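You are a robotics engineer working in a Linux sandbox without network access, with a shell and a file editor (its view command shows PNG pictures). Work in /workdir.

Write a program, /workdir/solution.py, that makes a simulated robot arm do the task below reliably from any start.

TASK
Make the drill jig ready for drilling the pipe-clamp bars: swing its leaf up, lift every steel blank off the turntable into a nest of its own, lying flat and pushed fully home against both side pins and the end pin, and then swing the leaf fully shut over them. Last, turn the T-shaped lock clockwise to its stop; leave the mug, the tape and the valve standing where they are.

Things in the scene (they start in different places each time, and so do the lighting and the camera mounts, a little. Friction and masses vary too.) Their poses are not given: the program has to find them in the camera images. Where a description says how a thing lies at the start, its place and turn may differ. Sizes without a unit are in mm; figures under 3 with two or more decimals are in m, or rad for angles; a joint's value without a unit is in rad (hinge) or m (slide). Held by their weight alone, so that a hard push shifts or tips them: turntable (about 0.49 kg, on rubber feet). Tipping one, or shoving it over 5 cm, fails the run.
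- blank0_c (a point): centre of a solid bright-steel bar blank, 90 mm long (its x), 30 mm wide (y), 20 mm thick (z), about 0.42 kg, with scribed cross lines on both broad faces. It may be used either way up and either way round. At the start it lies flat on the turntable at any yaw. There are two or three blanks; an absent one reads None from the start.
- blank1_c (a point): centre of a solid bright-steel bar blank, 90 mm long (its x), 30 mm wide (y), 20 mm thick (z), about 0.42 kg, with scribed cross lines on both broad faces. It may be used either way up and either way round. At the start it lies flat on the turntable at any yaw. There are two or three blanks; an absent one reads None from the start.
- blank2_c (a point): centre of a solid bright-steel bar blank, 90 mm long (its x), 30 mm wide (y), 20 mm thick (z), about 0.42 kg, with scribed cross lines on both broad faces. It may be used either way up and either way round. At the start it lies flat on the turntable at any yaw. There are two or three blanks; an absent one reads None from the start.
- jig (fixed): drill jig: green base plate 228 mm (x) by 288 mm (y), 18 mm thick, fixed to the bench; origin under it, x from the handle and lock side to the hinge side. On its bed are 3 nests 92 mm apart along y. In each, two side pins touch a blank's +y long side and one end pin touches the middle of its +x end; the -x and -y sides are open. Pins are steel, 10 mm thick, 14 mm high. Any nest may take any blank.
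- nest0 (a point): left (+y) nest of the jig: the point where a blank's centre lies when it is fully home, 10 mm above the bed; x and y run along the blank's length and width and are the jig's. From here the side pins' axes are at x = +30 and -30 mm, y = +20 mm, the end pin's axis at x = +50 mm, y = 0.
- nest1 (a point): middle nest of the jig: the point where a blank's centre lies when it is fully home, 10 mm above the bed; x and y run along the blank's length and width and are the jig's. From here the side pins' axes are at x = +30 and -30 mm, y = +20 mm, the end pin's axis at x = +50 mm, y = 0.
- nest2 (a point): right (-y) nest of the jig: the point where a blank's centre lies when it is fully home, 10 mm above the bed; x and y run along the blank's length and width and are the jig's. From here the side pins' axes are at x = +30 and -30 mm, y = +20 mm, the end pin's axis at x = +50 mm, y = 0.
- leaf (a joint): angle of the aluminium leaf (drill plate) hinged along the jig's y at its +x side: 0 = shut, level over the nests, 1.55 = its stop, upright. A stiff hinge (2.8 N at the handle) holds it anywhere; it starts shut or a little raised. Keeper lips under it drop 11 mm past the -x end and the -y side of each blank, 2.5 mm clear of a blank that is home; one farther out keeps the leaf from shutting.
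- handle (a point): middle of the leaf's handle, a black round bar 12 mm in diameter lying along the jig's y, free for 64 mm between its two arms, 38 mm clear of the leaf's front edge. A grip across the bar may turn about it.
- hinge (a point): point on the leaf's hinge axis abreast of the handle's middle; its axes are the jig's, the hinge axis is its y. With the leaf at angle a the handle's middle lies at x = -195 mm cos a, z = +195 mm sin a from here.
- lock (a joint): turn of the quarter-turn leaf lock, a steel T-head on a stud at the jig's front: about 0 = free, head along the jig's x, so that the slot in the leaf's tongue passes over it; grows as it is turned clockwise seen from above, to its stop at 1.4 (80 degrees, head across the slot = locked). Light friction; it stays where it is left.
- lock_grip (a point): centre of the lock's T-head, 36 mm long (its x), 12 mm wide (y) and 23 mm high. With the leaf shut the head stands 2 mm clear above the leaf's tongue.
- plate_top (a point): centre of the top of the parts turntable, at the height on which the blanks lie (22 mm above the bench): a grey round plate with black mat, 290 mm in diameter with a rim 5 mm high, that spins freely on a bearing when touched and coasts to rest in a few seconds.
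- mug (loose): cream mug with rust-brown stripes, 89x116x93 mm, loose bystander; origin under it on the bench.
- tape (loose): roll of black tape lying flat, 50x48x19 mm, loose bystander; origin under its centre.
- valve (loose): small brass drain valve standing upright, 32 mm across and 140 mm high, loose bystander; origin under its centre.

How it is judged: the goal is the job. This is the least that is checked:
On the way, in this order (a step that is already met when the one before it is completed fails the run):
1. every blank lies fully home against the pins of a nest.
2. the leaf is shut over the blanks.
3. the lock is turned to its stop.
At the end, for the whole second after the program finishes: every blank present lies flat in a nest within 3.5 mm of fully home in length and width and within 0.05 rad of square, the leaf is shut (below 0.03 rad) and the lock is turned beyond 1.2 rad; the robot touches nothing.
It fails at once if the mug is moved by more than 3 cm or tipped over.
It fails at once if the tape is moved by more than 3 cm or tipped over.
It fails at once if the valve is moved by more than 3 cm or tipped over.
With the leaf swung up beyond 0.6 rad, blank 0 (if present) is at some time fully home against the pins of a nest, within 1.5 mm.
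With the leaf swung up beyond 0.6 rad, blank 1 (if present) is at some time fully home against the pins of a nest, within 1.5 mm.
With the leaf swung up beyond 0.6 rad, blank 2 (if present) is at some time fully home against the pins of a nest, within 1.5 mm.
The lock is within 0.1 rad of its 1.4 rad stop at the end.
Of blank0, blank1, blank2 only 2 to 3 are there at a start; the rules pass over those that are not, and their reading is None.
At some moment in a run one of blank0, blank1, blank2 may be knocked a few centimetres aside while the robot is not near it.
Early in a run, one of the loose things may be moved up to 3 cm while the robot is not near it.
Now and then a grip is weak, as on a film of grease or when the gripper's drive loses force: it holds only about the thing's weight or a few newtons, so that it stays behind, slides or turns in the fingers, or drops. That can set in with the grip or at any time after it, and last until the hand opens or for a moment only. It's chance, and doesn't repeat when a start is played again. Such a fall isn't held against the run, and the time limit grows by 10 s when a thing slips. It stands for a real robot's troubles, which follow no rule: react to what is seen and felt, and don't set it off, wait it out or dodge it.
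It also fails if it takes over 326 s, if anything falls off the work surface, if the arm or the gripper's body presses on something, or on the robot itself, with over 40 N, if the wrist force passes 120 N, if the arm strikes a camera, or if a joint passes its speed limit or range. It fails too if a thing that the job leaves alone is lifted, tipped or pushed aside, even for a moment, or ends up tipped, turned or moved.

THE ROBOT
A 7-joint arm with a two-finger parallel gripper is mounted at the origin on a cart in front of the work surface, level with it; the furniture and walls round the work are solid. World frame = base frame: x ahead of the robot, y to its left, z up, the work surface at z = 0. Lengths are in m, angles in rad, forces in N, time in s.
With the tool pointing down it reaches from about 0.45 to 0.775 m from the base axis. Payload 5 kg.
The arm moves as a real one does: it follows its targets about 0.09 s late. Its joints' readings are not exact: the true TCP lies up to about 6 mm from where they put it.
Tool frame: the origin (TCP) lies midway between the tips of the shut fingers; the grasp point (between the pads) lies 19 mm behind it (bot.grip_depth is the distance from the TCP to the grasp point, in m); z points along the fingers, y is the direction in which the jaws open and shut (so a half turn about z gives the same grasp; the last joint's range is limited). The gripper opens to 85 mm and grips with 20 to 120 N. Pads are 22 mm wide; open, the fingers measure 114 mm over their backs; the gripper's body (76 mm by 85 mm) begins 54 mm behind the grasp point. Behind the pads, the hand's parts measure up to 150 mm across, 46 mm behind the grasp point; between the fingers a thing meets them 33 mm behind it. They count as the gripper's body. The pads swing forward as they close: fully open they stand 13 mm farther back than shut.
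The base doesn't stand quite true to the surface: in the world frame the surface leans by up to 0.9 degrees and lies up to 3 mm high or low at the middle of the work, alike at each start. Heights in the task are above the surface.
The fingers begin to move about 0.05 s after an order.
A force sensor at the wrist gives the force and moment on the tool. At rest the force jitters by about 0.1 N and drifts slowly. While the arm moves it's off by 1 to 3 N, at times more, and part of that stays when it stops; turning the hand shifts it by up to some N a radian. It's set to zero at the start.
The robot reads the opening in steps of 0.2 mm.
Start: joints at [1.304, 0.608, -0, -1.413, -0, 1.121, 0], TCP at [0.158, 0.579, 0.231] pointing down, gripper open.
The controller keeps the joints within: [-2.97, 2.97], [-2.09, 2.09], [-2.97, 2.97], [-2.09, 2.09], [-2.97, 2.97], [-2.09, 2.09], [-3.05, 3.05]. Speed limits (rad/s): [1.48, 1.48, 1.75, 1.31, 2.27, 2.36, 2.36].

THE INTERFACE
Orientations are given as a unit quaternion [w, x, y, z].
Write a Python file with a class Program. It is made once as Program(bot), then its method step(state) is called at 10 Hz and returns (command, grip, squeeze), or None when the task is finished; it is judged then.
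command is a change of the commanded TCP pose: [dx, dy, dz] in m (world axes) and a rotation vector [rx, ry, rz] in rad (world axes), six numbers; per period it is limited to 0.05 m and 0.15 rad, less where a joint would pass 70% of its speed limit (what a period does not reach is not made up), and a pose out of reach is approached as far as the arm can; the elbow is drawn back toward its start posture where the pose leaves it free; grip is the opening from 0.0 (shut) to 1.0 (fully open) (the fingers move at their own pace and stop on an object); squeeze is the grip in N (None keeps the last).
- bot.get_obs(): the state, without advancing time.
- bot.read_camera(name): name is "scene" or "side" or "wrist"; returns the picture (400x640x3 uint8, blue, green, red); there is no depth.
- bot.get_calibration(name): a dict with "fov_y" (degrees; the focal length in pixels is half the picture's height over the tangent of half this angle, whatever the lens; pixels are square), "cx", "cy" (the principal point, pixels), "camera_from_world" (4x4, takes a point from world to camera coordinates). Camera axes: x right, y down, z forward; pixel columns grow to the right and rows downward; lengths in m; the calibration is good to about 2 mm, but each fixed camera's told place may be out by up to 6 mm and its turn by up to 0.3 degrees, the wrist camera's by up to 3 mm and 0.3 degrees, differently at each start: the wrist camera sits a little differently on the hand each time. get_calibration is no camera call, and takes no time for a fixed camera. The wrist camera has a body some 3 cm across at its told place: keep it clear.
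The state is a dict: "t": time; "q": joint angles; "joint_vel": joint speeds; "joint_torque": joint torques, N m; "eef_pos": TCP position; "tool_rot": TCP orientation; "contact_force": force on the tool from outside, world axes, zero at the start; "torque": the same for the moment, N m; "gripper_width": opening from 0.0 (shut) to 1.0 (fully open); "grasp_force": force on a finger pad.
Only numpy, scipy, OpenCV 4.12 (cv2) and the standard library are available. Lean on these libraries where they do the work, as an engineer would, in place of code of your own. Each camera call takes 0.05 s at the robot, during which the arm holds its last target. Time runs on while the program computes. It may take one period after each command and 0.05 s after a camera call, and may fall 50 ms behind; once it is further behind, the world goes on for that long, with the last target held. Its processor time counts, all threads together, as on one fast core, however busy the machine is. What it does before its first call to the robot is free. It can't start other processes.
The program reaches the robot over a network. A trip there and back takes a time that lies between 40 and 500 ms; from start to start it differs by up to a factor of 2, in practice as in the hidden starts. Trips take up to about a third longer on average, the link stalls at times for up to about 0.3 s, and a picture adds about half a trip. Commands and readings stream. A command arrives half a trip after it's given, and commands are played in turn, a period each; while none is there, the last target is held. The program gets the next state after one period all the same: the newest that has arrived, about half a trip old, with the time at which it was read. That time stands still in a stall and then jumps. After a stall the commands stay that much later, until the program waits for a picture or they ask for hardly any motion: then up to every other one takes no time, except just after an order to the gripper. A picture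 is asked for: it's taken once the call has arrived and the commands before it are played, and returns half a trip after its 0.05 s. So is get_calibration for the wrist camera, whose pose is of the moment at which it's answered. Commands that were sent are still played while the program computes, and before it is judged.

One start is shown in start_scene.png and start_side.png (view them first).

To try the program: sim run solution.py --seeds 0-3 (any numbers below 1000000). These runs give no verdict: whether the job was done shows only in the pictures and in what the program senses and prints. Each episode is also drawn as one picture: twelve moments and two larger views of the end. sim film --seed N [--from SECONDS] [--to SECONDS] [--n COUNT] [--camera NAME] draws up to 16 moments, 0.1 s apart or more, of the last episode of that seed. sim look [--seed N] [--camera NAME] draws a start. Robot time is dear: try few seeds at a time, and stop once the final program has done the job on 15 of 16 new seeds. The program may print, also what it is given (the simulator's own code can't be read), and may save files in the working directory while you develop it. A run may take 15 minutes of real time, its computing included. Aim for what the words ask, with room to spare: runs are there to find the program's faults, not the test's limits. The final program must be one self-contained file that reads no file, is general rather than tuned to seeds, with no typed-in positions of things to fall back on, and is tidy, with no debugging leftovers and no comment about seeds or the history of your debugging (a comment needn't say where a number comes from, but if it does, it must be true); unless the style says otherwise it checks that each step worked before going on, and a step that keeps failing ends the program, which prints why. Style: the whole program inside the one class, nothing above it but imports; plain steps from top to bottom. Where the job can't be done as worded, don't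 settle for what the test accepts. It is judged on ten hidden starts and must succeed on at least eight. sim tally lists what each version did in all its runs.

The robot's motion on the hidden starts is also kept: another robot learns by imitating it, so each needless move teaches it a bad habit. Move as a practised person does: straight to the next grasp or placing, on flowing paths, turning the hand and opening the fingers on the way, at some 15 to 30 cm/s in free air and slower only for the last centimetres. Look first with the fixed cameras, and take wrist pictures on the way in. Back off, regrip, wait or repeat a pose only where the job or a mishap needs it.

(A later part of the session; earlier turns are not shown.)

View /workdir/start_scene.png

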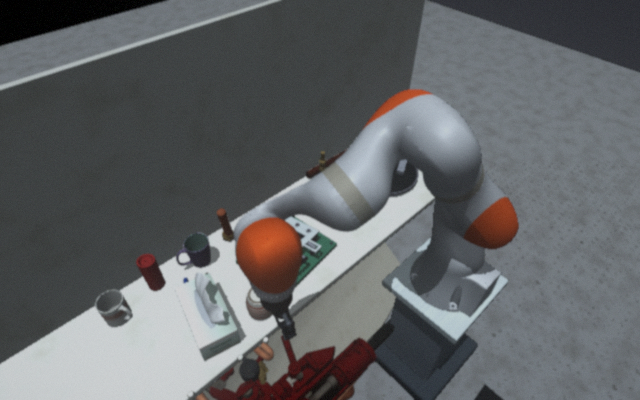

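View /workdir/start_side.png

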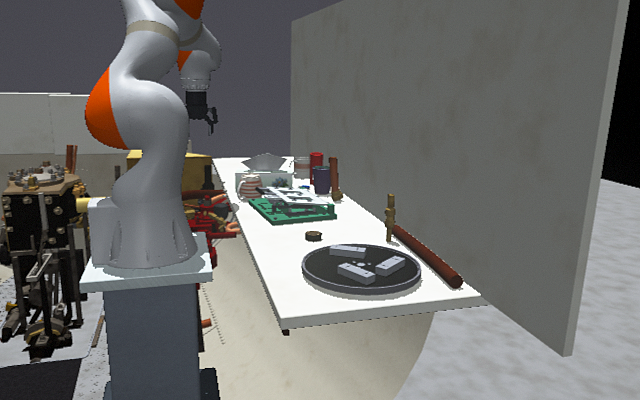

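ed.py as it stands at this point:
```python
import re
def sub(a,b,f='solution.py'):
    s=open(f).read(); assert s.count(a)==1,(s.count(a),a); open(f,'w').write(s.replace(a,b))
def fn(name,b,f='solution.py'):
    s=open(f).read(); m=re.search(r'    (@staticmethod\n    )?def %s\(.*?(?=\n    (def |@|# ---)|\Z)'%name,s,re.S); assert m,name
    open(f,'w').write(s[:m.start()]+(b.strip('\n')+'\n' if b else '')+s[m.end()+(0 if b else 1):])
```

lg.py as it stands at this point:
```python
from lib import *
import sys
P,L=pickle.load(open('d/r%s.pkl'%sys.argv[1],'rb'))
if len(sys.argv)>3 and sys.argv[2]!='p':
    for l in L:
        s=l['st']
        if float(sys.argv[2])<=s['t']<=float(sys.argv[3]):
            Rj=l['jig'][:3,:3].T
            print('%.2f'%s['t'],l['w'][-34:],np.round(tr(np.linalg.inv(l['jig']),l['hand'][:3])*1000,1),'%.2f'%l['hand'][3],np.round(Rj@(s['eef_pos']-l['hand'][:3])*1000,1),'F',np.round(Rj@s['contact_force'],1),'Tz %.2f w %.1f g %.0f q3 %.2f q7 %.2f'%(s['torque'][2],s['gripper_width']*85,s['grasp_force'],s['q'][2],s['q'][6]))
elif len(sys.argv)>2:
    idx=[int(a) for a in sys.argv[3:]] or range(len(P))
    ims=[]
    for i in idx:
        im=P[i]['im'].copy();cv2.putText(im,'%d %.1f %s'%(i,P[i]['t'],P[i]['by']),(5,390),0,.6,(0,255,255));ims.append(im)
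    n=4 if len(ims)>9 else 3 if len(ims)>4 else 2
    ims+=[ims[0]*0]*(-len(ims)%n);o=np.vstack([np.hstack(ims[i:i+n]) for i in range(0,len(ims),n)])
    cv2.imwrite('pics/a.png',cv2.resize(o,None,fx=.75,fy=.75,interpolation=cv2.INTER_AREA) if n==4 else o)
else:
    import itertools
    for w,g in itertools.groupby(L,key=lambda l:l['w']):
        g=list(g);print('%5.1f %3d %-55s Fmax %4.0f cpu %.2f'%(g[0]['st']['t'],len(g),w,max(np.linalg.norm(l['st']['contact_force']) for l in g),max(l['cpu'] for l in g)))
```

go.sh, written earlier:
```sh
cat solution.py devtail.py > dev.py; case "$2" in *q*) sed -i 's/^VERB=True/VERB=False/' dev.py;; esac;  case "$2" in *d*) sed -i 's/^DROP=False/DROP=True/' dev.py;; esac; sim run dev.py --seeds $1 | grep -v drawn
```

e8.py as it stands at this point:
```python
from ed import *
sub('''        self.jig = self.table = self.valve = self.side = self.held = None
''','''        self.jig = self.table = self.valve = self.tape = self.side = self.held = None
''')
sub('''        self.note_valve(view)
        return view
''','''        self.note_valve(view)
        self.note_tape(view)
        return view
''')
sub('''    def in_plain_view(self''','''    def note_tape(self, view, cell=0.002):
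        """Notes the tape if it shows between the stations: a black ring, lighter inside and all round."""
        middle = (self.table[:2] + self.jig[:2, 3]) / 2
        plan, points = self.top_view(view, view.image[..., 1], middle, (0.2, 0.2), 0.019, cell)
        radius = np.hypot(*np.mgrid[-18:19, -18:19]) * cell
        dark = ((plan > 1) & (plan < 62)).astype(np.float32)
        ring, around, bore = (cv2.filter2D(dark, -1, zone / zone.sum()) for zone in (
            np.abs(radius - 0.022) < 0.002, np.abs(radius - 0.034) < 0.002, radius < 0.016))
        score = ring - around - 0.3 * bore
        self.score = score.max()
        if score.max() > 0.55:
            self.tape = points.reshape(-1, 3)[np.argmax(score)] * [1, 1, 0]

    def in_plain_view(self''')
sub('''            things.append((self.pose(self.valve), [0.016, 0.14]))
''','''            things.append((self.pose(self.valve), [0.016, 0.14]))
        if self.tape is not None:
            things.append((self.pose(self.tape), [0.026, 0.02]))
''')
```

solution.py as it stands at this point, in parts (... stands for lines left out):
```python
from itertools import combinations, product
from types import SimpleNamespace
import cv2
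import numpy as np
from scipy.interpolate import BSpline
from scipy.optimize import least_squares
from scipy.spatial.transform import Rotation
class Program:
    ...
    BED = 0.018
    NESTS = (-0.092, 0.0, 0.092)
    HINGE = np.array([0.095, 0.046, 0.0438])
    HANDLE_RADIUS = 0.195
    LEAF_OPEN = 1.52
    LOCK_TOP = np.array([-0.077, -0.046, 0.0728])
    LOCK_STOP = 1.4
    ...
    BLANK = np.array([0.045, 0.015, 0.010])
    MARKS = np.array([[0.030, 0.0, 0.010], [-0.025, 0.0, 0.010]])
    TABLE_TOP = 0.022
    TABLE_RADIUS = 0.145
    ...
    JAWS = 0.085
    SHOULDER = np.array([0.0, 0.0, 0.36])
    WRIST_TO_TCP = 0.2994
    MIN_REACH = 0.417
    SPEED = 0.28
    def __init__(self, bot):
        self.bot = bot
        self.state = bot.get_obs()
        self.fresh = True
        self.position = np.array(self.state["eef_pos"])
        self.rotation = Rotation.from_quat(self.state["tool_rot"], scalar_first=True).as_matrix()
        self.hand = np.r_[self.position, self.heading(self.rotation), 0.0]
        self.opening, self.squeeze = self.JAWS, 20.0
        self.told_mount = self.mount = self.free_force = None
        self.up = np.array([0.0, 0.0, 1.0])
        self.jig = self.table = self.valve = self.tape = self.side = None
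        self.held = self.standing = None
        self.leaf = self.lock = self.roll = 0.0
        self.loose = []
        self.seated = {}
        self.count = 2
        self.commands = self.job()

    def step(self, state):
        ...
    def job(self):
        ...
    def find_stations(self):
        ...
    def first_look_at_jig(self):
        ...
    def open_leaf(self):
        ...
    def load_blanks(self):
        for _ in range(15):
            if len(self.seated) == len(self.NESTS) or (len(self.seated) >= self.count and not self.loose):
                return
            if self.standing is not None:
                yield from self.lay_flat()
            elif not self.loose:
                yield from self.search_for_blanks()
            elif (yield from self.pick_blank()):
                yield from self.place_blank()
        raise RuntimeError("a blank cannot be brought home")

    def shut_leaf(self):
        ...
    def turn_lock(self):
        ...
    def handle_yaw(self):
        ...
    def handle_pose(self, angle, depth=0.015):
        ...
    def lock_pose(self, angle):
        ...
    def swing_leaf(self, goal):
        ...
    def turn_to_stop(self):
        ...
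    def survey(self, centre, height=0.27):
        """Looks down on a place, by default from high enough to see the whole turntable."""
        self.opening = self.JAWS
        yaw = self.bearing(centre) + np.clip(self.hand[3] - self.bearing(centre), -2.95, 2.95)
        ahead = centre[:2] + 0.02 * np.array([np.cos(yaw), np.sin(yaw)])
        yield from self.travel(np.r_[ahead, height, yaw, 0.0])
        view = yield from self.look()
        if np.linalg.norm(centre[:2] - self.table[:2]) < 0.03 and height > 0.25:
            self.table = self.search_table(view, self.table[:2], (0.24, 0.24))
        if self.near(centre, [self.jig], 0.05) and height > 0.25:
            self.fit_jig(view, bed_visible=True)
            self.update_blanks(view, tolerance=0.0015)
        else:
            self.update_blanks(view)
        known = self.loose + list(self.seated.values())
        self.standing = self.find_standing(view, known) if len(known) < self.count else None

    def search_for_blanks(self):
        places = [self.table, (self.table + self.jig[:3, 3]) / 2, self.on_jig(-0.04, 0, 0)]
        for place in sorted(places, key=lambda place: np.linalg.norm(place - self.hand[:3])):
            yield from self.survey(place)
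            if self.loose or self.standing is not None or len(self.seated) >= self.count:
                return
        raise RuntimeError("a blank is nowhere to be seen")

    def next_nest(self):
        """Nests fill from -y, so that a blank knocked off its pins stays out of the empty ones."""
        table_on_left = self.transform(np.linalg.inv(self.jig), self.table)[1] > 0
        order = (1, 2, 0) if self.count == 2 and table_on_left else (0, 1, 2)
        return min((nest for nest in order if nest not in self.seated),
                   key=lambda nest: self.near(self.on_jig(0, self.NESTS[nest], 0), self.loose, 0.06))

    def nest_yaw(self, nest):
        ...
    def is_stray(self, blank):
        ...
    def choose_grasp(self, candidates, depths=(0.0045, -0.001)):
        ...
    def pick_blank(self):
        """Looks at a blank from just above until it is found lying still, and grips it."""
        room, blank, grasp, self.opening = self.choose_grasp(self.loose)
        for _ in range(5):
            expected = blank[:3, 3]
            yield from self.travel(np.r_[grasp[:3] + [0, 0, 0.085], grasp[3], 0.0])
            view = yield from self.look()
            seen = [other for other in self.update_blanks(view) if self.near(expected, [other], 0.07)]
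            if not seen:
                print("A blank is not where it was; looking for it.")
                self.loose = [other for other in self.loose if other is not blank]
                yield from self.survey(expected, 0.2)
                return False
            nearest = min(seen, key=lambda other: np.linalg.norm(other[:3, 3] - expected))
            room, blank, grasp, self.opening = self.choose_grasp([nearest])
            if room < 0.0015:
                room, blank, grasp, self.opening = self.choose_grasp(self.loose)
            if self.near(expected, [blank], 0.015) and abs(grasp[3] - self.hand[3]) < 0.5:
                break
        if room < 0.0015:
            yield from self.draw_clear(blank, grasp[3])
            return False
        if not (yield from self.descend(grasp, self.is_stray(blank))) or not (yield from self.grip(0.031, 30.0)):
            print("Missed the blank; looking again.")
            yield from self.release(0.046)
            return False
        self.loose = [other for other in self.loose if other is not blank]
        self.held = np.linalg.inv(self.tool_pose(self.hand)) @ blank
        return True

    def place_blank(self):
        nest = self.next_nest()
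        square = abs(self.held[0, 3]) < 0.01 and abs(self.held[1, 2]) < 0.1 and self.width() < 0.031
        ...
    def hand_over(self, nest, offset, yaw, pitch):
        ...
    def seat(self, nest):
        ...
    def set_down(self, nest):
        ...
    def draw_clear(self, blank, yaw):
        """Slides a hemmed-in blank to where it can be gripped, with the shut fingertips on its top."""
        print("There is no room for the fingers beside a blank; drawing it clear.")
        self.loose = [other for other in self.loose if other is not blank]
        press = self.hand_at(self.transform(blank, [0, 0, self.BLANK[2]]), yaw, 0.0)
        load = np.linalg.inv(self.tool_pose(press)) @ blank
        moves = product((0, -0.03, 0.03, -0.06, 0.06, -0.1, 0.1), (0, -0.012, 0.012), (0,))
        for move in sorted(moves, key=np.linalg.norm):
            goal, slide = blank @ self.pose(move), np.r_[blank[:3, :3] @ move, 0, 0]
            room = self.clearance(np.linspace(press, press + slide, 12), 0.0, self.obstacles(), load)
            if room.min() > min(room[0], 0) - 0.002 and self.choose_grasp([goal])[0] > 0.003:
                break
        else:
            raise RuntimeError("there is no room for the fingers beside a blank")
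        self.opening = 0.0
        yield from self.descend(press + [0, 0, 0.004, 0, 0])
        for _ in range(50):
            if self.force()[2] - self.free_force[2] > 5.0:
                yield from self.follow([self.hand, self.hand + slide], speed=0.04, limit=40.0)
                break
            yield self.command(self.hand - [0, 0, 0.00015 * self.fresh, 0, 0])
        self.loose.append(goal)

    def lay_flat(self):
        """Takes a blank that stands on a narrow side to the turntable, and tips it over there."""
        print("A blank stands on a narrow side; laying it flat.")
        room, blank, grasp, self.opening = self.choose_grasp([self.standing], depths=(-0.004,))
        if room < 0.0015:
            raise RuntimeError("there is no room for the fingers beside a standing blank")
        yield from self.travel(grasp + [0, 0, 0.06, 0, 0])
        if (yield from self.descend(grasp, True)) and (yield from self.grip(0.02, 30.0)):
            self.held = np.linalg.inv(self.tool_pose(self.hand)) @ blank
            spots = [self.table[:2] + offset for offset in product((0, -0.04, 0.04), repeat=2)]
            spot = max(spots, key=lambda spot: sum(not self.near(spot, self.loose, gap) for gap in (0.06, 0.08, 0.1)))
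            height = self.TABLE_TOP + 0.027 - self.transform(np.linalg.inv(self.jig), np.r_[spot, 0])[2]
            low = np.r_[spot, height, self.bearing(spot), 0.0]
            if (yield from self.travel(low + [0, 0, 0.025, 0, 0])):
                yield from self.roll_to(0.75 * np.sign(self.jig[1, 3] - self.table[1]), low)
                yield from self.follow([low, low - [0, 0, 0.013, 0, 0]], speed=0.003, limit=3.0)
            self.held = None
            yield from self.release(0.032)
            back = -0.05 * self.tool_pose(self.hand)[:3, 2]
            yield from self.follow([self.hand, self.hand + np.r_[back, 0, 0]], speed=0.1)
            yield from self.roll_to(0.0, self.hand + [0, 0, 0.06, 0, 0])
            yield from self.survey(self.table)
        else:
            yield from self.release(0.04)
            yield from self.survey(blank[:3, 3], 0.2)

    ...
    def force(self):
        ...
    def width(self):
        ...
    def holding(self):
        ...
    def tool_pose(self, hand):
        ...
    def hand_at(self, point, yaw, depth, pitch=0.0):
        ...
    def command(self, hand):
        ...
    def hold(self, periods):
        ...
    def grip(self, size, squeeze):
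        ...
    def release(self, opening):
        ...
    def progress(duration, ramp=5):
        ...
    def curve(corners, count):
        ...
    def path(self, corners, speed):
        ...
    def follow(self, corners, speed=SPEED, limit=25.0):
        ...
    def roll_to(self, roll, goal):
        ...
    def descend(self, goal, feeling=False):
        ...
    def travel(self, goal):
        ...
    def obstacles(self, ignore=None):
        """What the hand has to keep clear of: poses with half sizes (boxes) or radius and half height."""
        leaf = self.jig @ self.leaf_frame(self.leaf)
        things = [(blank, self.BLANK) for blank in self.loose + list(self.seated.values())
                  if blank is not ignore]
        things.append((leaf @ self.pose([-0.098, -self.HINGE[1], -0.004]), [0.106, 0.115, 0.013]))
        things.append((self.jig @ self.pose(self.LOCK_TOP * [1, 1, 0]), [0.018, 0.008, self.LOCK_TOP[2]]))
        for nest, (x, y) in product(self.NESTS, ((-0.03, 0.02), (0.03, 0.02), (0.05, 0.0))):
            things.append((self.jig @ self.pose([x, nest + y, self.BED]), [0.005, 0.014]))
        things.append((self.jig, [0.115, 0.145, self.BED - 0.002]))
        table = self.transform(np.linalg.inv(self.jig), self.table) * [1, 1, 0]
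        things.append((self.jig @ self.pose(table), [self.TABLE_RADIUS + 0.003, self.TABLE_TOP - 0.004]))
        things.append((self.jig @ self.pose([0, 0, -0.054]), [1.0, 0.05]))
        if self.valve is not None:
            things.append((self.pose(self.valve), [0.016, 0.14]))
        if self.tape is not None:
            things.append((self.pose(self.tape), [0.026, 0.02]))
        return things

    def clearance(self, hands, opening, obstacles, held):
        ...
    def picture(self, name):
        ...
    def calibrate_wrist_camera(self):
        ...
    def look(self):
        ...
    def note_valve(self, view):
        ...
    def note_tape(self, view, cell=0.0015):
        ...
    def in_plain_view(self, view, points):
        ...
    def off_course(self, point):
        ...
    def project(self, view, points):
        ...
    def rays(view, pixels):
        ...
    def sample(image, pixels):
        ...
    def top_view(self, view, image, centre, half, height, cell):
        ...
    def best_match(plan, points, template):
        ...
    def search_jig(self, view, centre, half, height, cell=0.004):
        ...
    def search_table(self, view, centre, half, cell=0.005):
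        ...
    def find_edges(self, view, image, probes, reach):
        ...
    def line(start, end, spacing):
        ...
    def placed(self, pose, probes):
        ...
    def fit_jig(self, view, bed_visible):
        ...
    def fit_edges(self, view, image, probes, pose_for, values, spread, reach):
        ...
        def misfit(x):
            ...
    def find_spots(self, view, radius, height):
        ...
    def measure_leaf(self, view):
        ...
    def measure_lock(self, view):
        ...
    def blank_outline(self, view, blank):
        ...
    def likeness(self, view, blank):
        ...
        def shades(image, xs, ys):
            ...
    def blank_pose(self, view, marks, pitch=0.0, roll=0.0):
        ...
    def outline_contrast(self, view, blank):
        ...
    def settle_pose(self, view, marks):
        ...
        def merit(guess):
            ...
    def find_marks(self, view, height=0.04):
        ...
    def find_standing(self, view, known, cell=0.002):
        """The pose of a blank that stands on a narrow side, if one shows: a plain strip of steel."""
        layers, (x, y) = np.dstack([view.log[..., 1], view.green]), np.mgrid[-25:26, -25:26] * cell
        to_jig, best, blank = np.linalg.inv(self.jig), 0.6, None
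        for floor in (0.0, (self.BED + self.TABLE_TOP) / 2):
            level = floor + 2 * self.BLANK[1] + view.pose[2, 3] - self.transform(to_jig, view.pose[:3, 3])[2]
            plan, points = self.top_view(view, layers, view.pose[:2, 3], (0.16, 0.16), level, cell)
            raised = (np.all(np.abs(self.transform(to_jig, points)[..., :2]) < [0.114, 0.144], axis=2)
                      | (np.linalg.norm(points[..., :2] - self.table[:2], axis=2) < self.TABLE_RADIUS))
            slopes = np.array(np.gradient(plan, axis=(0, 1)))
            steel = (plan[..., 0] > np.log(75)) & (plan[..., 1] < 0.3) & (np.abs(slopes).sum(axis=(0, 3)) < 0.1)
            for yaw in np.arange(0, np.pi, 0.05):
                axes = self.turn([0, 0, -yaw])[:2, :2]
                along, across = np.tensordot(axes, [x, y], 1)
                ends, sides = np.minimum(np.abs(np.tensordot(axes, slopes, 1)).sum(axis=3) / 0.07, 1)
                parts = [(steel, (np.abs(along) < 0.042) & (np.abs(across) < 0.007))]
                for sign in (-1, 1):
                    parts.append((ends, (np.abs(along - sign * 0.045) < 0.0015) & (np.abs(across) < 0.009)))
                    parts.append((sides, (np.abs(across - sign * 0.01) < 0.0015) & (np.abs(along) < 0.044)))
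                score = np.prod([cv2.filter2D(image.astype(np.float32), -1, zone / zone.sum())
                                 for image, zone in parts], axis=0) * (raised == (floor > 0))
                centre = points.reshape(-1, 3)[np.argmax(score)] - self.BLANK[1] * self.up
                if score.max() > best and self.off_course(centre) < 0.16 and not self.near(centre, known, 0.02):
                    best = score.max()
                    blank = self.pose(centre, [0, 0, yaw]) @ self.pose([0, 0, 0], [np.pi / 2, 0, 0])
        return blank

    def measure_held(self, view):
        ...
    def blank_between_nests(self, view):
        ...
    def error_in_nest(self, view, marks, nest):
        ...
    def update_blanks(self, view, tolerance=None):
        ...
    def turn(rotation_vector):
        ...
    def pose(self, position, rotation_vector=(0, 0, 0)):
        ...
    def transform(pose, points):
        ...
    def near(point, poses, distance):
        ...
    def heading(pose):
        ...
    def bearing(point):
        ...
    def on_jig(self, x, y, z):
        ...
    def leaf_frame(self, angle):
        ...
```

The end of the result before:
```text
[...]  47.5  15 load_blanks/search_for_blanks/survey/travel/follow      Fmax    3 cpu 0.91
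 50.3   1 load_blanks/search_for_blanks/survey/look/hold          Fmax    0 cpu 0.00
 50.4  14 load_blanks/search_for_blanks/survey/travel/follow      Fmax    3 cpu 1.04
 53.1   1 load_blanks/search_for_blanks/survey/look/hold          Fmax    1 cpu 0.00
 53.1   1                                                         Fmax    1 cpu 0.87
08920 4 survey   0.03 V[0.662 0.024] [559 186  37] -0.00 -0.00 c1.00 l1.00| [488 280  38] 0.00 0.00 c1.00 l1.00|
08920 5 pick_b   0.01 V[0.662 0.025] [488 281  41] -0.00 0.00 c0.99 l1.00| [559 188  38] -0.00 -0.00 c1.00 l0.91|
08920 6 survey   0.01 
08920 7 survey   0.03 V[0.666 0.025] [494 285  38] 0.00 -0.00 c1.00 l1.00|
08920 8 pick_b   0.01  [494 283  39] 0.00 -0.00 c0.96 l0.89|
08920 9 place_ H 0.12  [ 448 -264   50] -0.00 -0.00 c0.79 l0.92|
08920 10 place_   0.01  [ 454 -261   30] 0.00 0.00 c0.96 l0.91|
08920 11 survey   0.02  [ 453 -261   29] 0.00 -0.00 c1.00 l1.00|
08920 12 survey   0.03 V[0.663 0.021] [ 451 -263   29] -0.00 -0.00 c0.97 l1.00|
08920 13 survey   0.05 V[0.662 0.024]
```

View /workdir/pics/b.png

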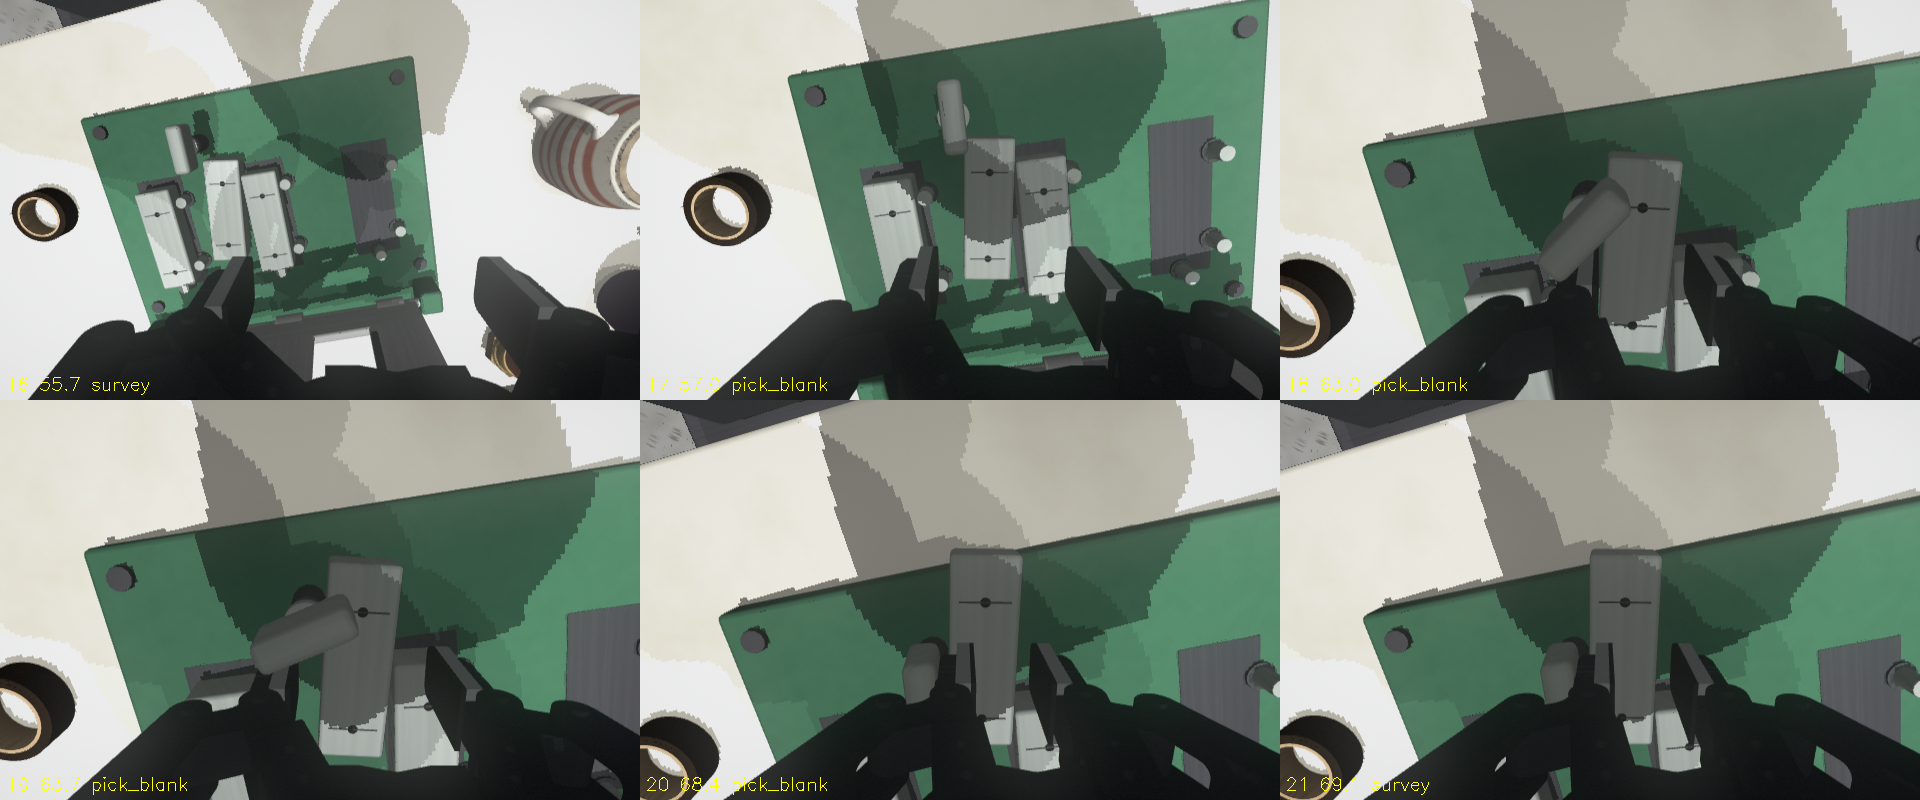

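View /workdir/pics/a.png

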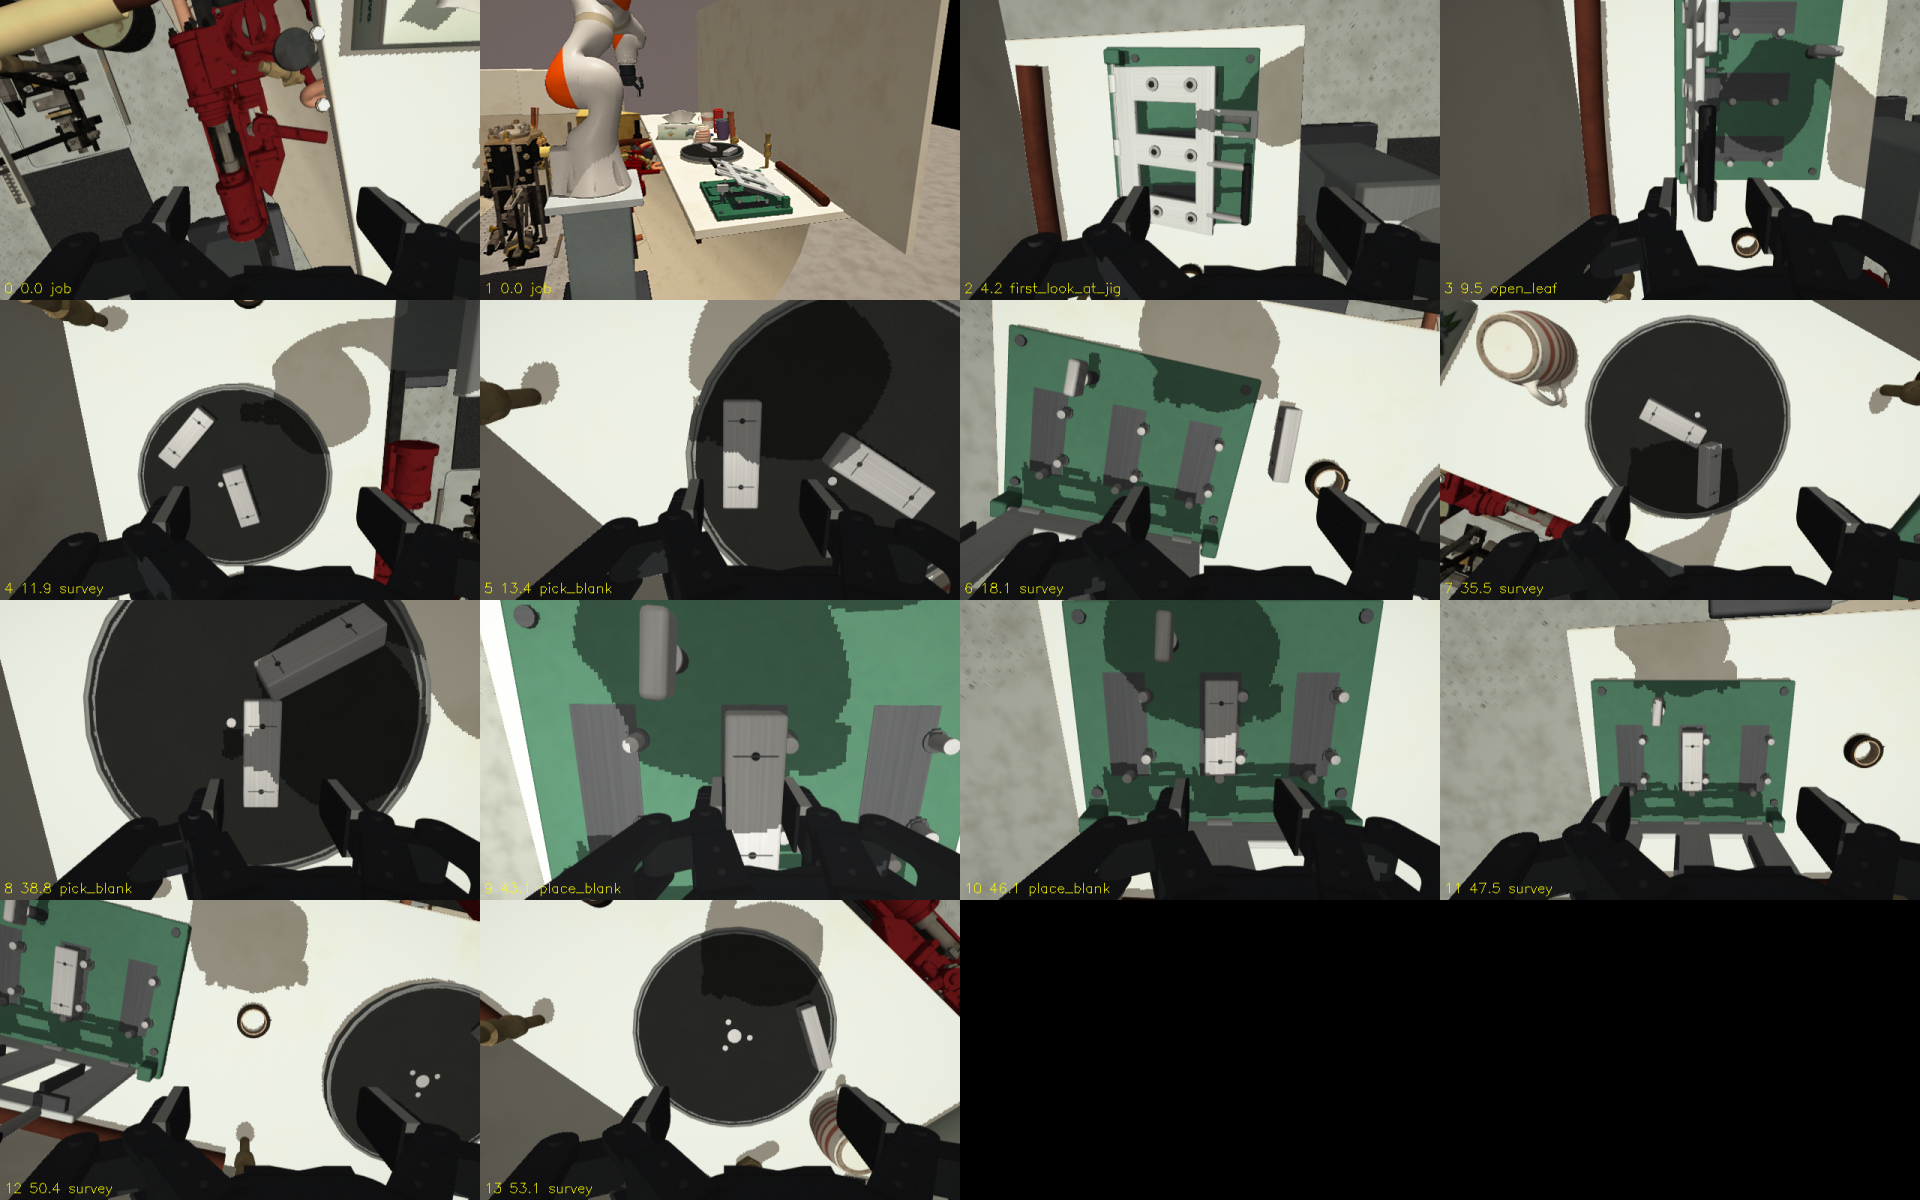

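```bash
cd /workdir && cat > e14.py <<'EOF'
from ed import *
sub('''self.tape = self.side = None
        self.held = self.standing = None
''','''self.tape = self.side = self.held = None
''')
sub('''        self.loose = []
''','''        self.loose, self.standing = [], []
''')
sub('''            if self.standing is not None:
                yield from self.lay_flat()
            elif not self.loose:
                yield from self.search_for_blanks()
''','''            if not self.loose:
                yield from self.lay_flat() if self.standing else self.search_for_blanks()
''')
sub('if len(known) < self.count else None','if len(known) < self.count else []')
sub('self.standing is not None or len','self.standing or len')
sub('''        return min((nest for nest in order if nest not in self.seated),
                   key=lambda nest: self.near(self.on_jig(0, self.NESTS[nest], 0), self.loose, 0.06))''',
'''        return min((nest for nest in order if nest not in self.seated),
                   key=lambda nest: self.near(self.on_jig(0, self.NESTS[nest], 0), self.loose + self.standing, 0.06))''')
sub('self.loose + list(self.seated.values())\n                  if blank','self.loose + self.standing + list(self.seated.values())\n                  if blank')
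sub('"""The pose of a blank that stands on a narrow side, if one shows: a plain strip of steel."""','"""Lists the blank that stands on a narrow side, if one shows: a plain strip of steel."""')
sub('to_jig, best, blank = np.linalg.inv(self.jig), 0.6, None','to_jig, best, found = np.linalg.inv(self.jig), 0.6, []')
sub('(0.16, 0.16), level','(0.2, 0.2), level')
sub('''                    blank = self.pose(centre, [0, 0, yaw]) @ self.pose([0, 0, 0], [np.pi / 2, 0, 0])
        return blank
''','''                    found = [self.pose(centre, [0, 0, yaw]) @ self.pose([0, 0, 0], [np.pi / 2, 0, 0])]
        return found
''')
sub('to the turntable, and tips it over there','to the empty turntable, and tips it over there')
sub('''self.choose_grasp([self.standing], depths=(-0.004,))
''','''self.choose_grasp(self.standing, depths=(-0.004,))
''')
sub('''            self.held = np.linalg.inv(self.tool_pose(self.hand)) @ blank
            spots = [self.table[:2] + offset for offset in product((0, -0.04, 0.04), repeat=2)]
            spot = max(spots, key=lambda spot: sum(not self.near(spot, self.loose, gap) for gap in (0.06, 0.08, 0.1)))
            height = self.TABLE_TOP + 0.027 - self.transform(np.linalg.inv(self.jig), np.r_[spot, 0])[2]
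            low = np.r_[spot, height, self.bearing(spot), 0.0]
''','''            self.held, self.standing = np.linalg.inv(self.tool_pose(self.hand)) @ blank, []
            height = self.TABLE_TOP + 0.027 - self.transform(np.linalg.inv(self.jig), self.table)[2]
            low = np.r_[self.table[:2], height, self.bearing(self.table), 0.0]
''')
sub('(0, -0.012, 0.012), (0,))','(0, -0.012, 0.012, -0.02, 0.02), (0,))')
sub('''            room = self.clearance(np.linspace(press, press + slide, 12), 0.0, self.obstacles(), load)
            if room.min() > min(room[0], 0) - 0.002 and self.choose_grasp([goal])[0] > 0.003:
                break
''','''            way, obstacles = np.linspace(press, press + slide, 12), self.obstacles()
            room = self.clearance(way, 0.0, obstacles, load)
            if (room.min() > min(room[0], 0) - 0.002 and self.clearance(way, 0.035, obstacles, None).min() > 0
                    and self.choose_grasp([goal])[0] > 0.003):
                break
''')
sub('''        self.loose.append(goal)
''','''        yield from self.follow([self.hand, self.hand + [0, 0, 0.06, 0, 0]], limit=np.inf)
        self.loose.append(goal)
''')
EOF
python3 e14.py; sh go.sh 16-17 qd
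```

```text
seed 16: ran (139.26 s, 4.47 s of it while the program computed)
  peaks (forces smoothed over 0.04 s; joint_speed as a share of its limit): {'wrist_N': 90.5, 'joint_speed': 0.62}
  printed:
       14.9 FORCED DROP [ 0.43580007 -0.07100098  0.07125218]
    The blank slipped out of the fingers; looking for it.
       33.7 FORCED DROP [ 0.39317307 -0.01773739  0.14699877]
    The blank slipped out of the fingers; looking for it.
       53.8 FORCED DROP [0.44949569 0.22237808 0.09723744]
    The blank slipped out of the fingers; looking for it.
    A blank stands on a narrow side; laying it flat.
    The leaf stayed at 1.51 rad; taking the handle again.
    A blank is in the leaf's way; opening it again.
    The leaf stayed at 1.17 rad; taking the handle again.
    A blank is in the leaf's way; opening it again.
    Stopped: the leaf is not in sight
    log 02232
seed 17: ran (89.2 s, 2.05 s of it while the program computed)
  peaks (forces smoothed over 0.04 s; joint_speed as a share of its limit): {'wrist_N': 43.33, 'joint_speed': 0.53}
  printed:
       16.1 FORCED DROP [ 0.44088142 -0.01901501  0.06851688]
    The blank slipped out of the fingers; looking for it.
       34.8 FORCED DROP [ 0.46160285 -0.10782453  0.06714932]
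    The blank slipped out of the fingers; looking for it.
    A blank stands on a narrow side; laying it flat.
    Done: 2 blanks home, leaf shut and locked.
    log 08920
2 run
```

```bash
cd /workdir && python3 lg.py 02232 | awk '$1>55' | grep -v "look/hold"; python3 lg.py 02232 p $(seq 16 $(python3 -c "import pickle;print(len(pickle.load(open('d/r02232.pkl','rb'))[0])-1)"))
```

View /workdir/pics/a.png

```text
 55.8   9 load_blanks/search_for_blanks/survey/travel/follow      Fmax    3 cpu 1.49
 58.3  12 load_blanks/lay_flat/travel/follow                      Fmax    3 cpu 1.63
 61.1   7 load_blanks/lay_flat/descend/descend/follow             Fmax    2 cpu 0.00
 61.8  28 load_blanks/lay_flat/descend/follow                     Fmax    1 cpu 0.00
 64.6   4 load_blanks/lay_flat/grip/hold                          Fmax    6 cpu 0.00
 65.0  28 load_blanks/lay_flat/travel/follow                      Fmax   10 cpu 0.05
 67.8  18 load_blanks/lay_flat/roll_to                            Fmax    6 cpu 0.00
 69.6  16 load_blanks/lay_flat/follow                             Fmax    6 cpu 0.00
 71.2   2 load_blanks/lay_flat/release/hold                       Fmax    3 cpu 0.00
 71.4   9 load_blanks/lay_flat/follow                             Fmax    2 cpu 0.00
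 72.3  18 load_blanks/lay_flat/roll_to                            Fmax    2 cpu 0.00
 74.1  10 load_blanks/lay_flat/survey/travel/follow               Fmax    3 cpu 0.00
 75.2  29 load_blanks/pick_blank/travel/follow                    Fmax    2 cpu 0.15
 78.5   8 load_blanks/pick_blank/descend/descend/follow           Fmax    2 cpu 0.16
 79.7  28 load_blanks/pick_blank/descend/follow                   Fmax    1 cpu 0.00
 82.5   5 load_blanks/pick_blank/grip/hold                        Fmax    9 cpu 0.00
 83.0   9 load_blanks/place_blank/travel/follow                   Fmax    9 cpu 0.05
 84.0  11 load_blanks/place_blank/seat/follow                     Fmax    5 cpu 0.04
 85.4   5 load_blanks/place_blank/seat                            Fmax   10 cpu 0.00
 85.9   1 load_blanks/place_blank/seat/hold                       Fmax   12 cpu 0.00
 86.0   3 load_blanks/place_blank/release/hold                    Fmax    6 cpu 0.00
 86.3  10 load_blanks/place_blank/follow                          Fmax    2 cpu 0.00
 87.4  31 load_blanks/pick_blank/travel/follow                    Fmax    3 cpu 0.10
 91.0   8 load_blanks/pick_blank/descend/follow                   Fmax    3 cpu 0.02
 92.2   4 load_blanks/pick_blank/grip/hold                        Fmax   12 cpu 0.00
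 92.6  33 load_blanks/place_blank/travel/follow                   Fmax    9 cpu 0.05
 96.0  11 load_blanks/place_blank/seat/follow                     Fmax    5 cpu 0.05
 97.4   8 load_blanks/place_blank/seat                            Fmax    9 cpu 0.00
 98.2   1 load_blanks/place_blank/seat/hold                       Fmax   11 cpu 0.00
 98.3   4 load_blanks/place_blank/release/hold                    Fmax   12 cpu 0.00
 98.7  10 load_blanks/place_blank/follow                          Fmax    4 cpu 0.00
 99.8  18 shut_leaf/travel/follow                                 Fmax    4 cpu 0.10
102.2   9 shut_leaf/swing_leaf/descend/follow                     Fmax    6 cpu 0.11
103.4   5 shut_leaf/swing_leaf/grip/hold                          Fmax    1 cpu 0.00
103.9   4 shut_leaf/swing_leaf/release/hold                       Fmax    0 cpu 0.00
104.3   7 shut_leaf/follow                                        Fmax    2 cpu 0.00
105.1   9 shut_leaf/swing_leaf/descend/follow                     Fmax    4 cpu 0.09
106.2   5 shut_leaf/swing_leaf/grip/hold                          Fmax    6 cpu 0.00
106.7  21 shut_leaf/swing_leaf                                    Fmax    7 cpu 0.00
108.8   3 shut_leaf/swing_leaf/release/hold                       Fmax   90 cpu 0.00
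109.1  17 shut_leaf/travel/follow                                 Fmax    2 cpu 0.00
110.9  16 open_leaf/swing_leaf/travel/follow                      Fmax    2 cpu 0.10
112.8   7 open_leaf/swing_leaf/descend/follow                     Fmax    2 cpu 0.00
113.5   5 open_leaf/swing_leaf/grip/hold                          Fmax   12 cpu 0.00
114.0  22 open_leaf/swing_leaf                                    Fmax   12 cpu 0.00
116.2   3 open_leaf/swing_leaf/release/hold                       Fmax    6 cpu 0.00
116.5   7 open_leaf/follow                                        Fmax    2 cpu 0.00
117.3  10 open_leaf/swing_leaf/descend/follow                     Fmax    5 cpu 0.10
118.7   5 open_leaf/swing_leaf/grip/hold                          Fmax    1 cpu 0.00
119.2   4 open_leaf/swing_leaf/release/hold                       Fmax    0 cpu 0.00
119.5   7 open_leaf/follow                                        Fmax    2 cpu 0.00
120.4   8 load_blanks/search_for_blanks/survey/travel/follow      Fmax    2 cpu 0.09
121.6  10 shut_leaf/travel/follow                                 Fmax    3 cpu 0.06
122.9   7 shut_leaf/swing_leaf/descend/follow                     Fmax    2 cpu 0.11
123.8   5 shut_leaf/swing_leaf/grip/hold                          Fmax    2 cpu 0.00
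124.3  21 shut_leaf/swing_leaf                                    Fmax    7 cpu 0.00
126.5   3 shut_leaf/swing_leaf/release/hold                       Fmax   93 cpu 0.00
126.7  17 shut_leaf/travel/follow                                 Fmax    3 cpu 0.00
128.6  16 open_leaf/swing_leaf/travel/follow                      Fmax    2 cpu 0.10
130.4   7 open_leaf/swing_leaf/descend/follow                     Fmax    2 cpu 0.00
131.1   5 open_leaf/swing_leaf/grip/hold                          Fmax    9 cpu 0.00
131.6  22 open_leaf/swing_leaf                                    Fmax   11 cpu 0.00
133.8   3 open_leaf/swing_leaf/release/hold                       Fmax    8 cpu 0.00
134.1   7 open_leaf/follow                                        Fmax    1 cpu 0.00
134.9  10 load_blanks/search_for_blanks/survey/travel/follow      Fmax    2 cpu 0.09
136.3  10 shut_leaf/travel/follow                                 Fmax    3 cpu 0.06
137.6   1                                                         Fmax    0 cpu 0.08
```

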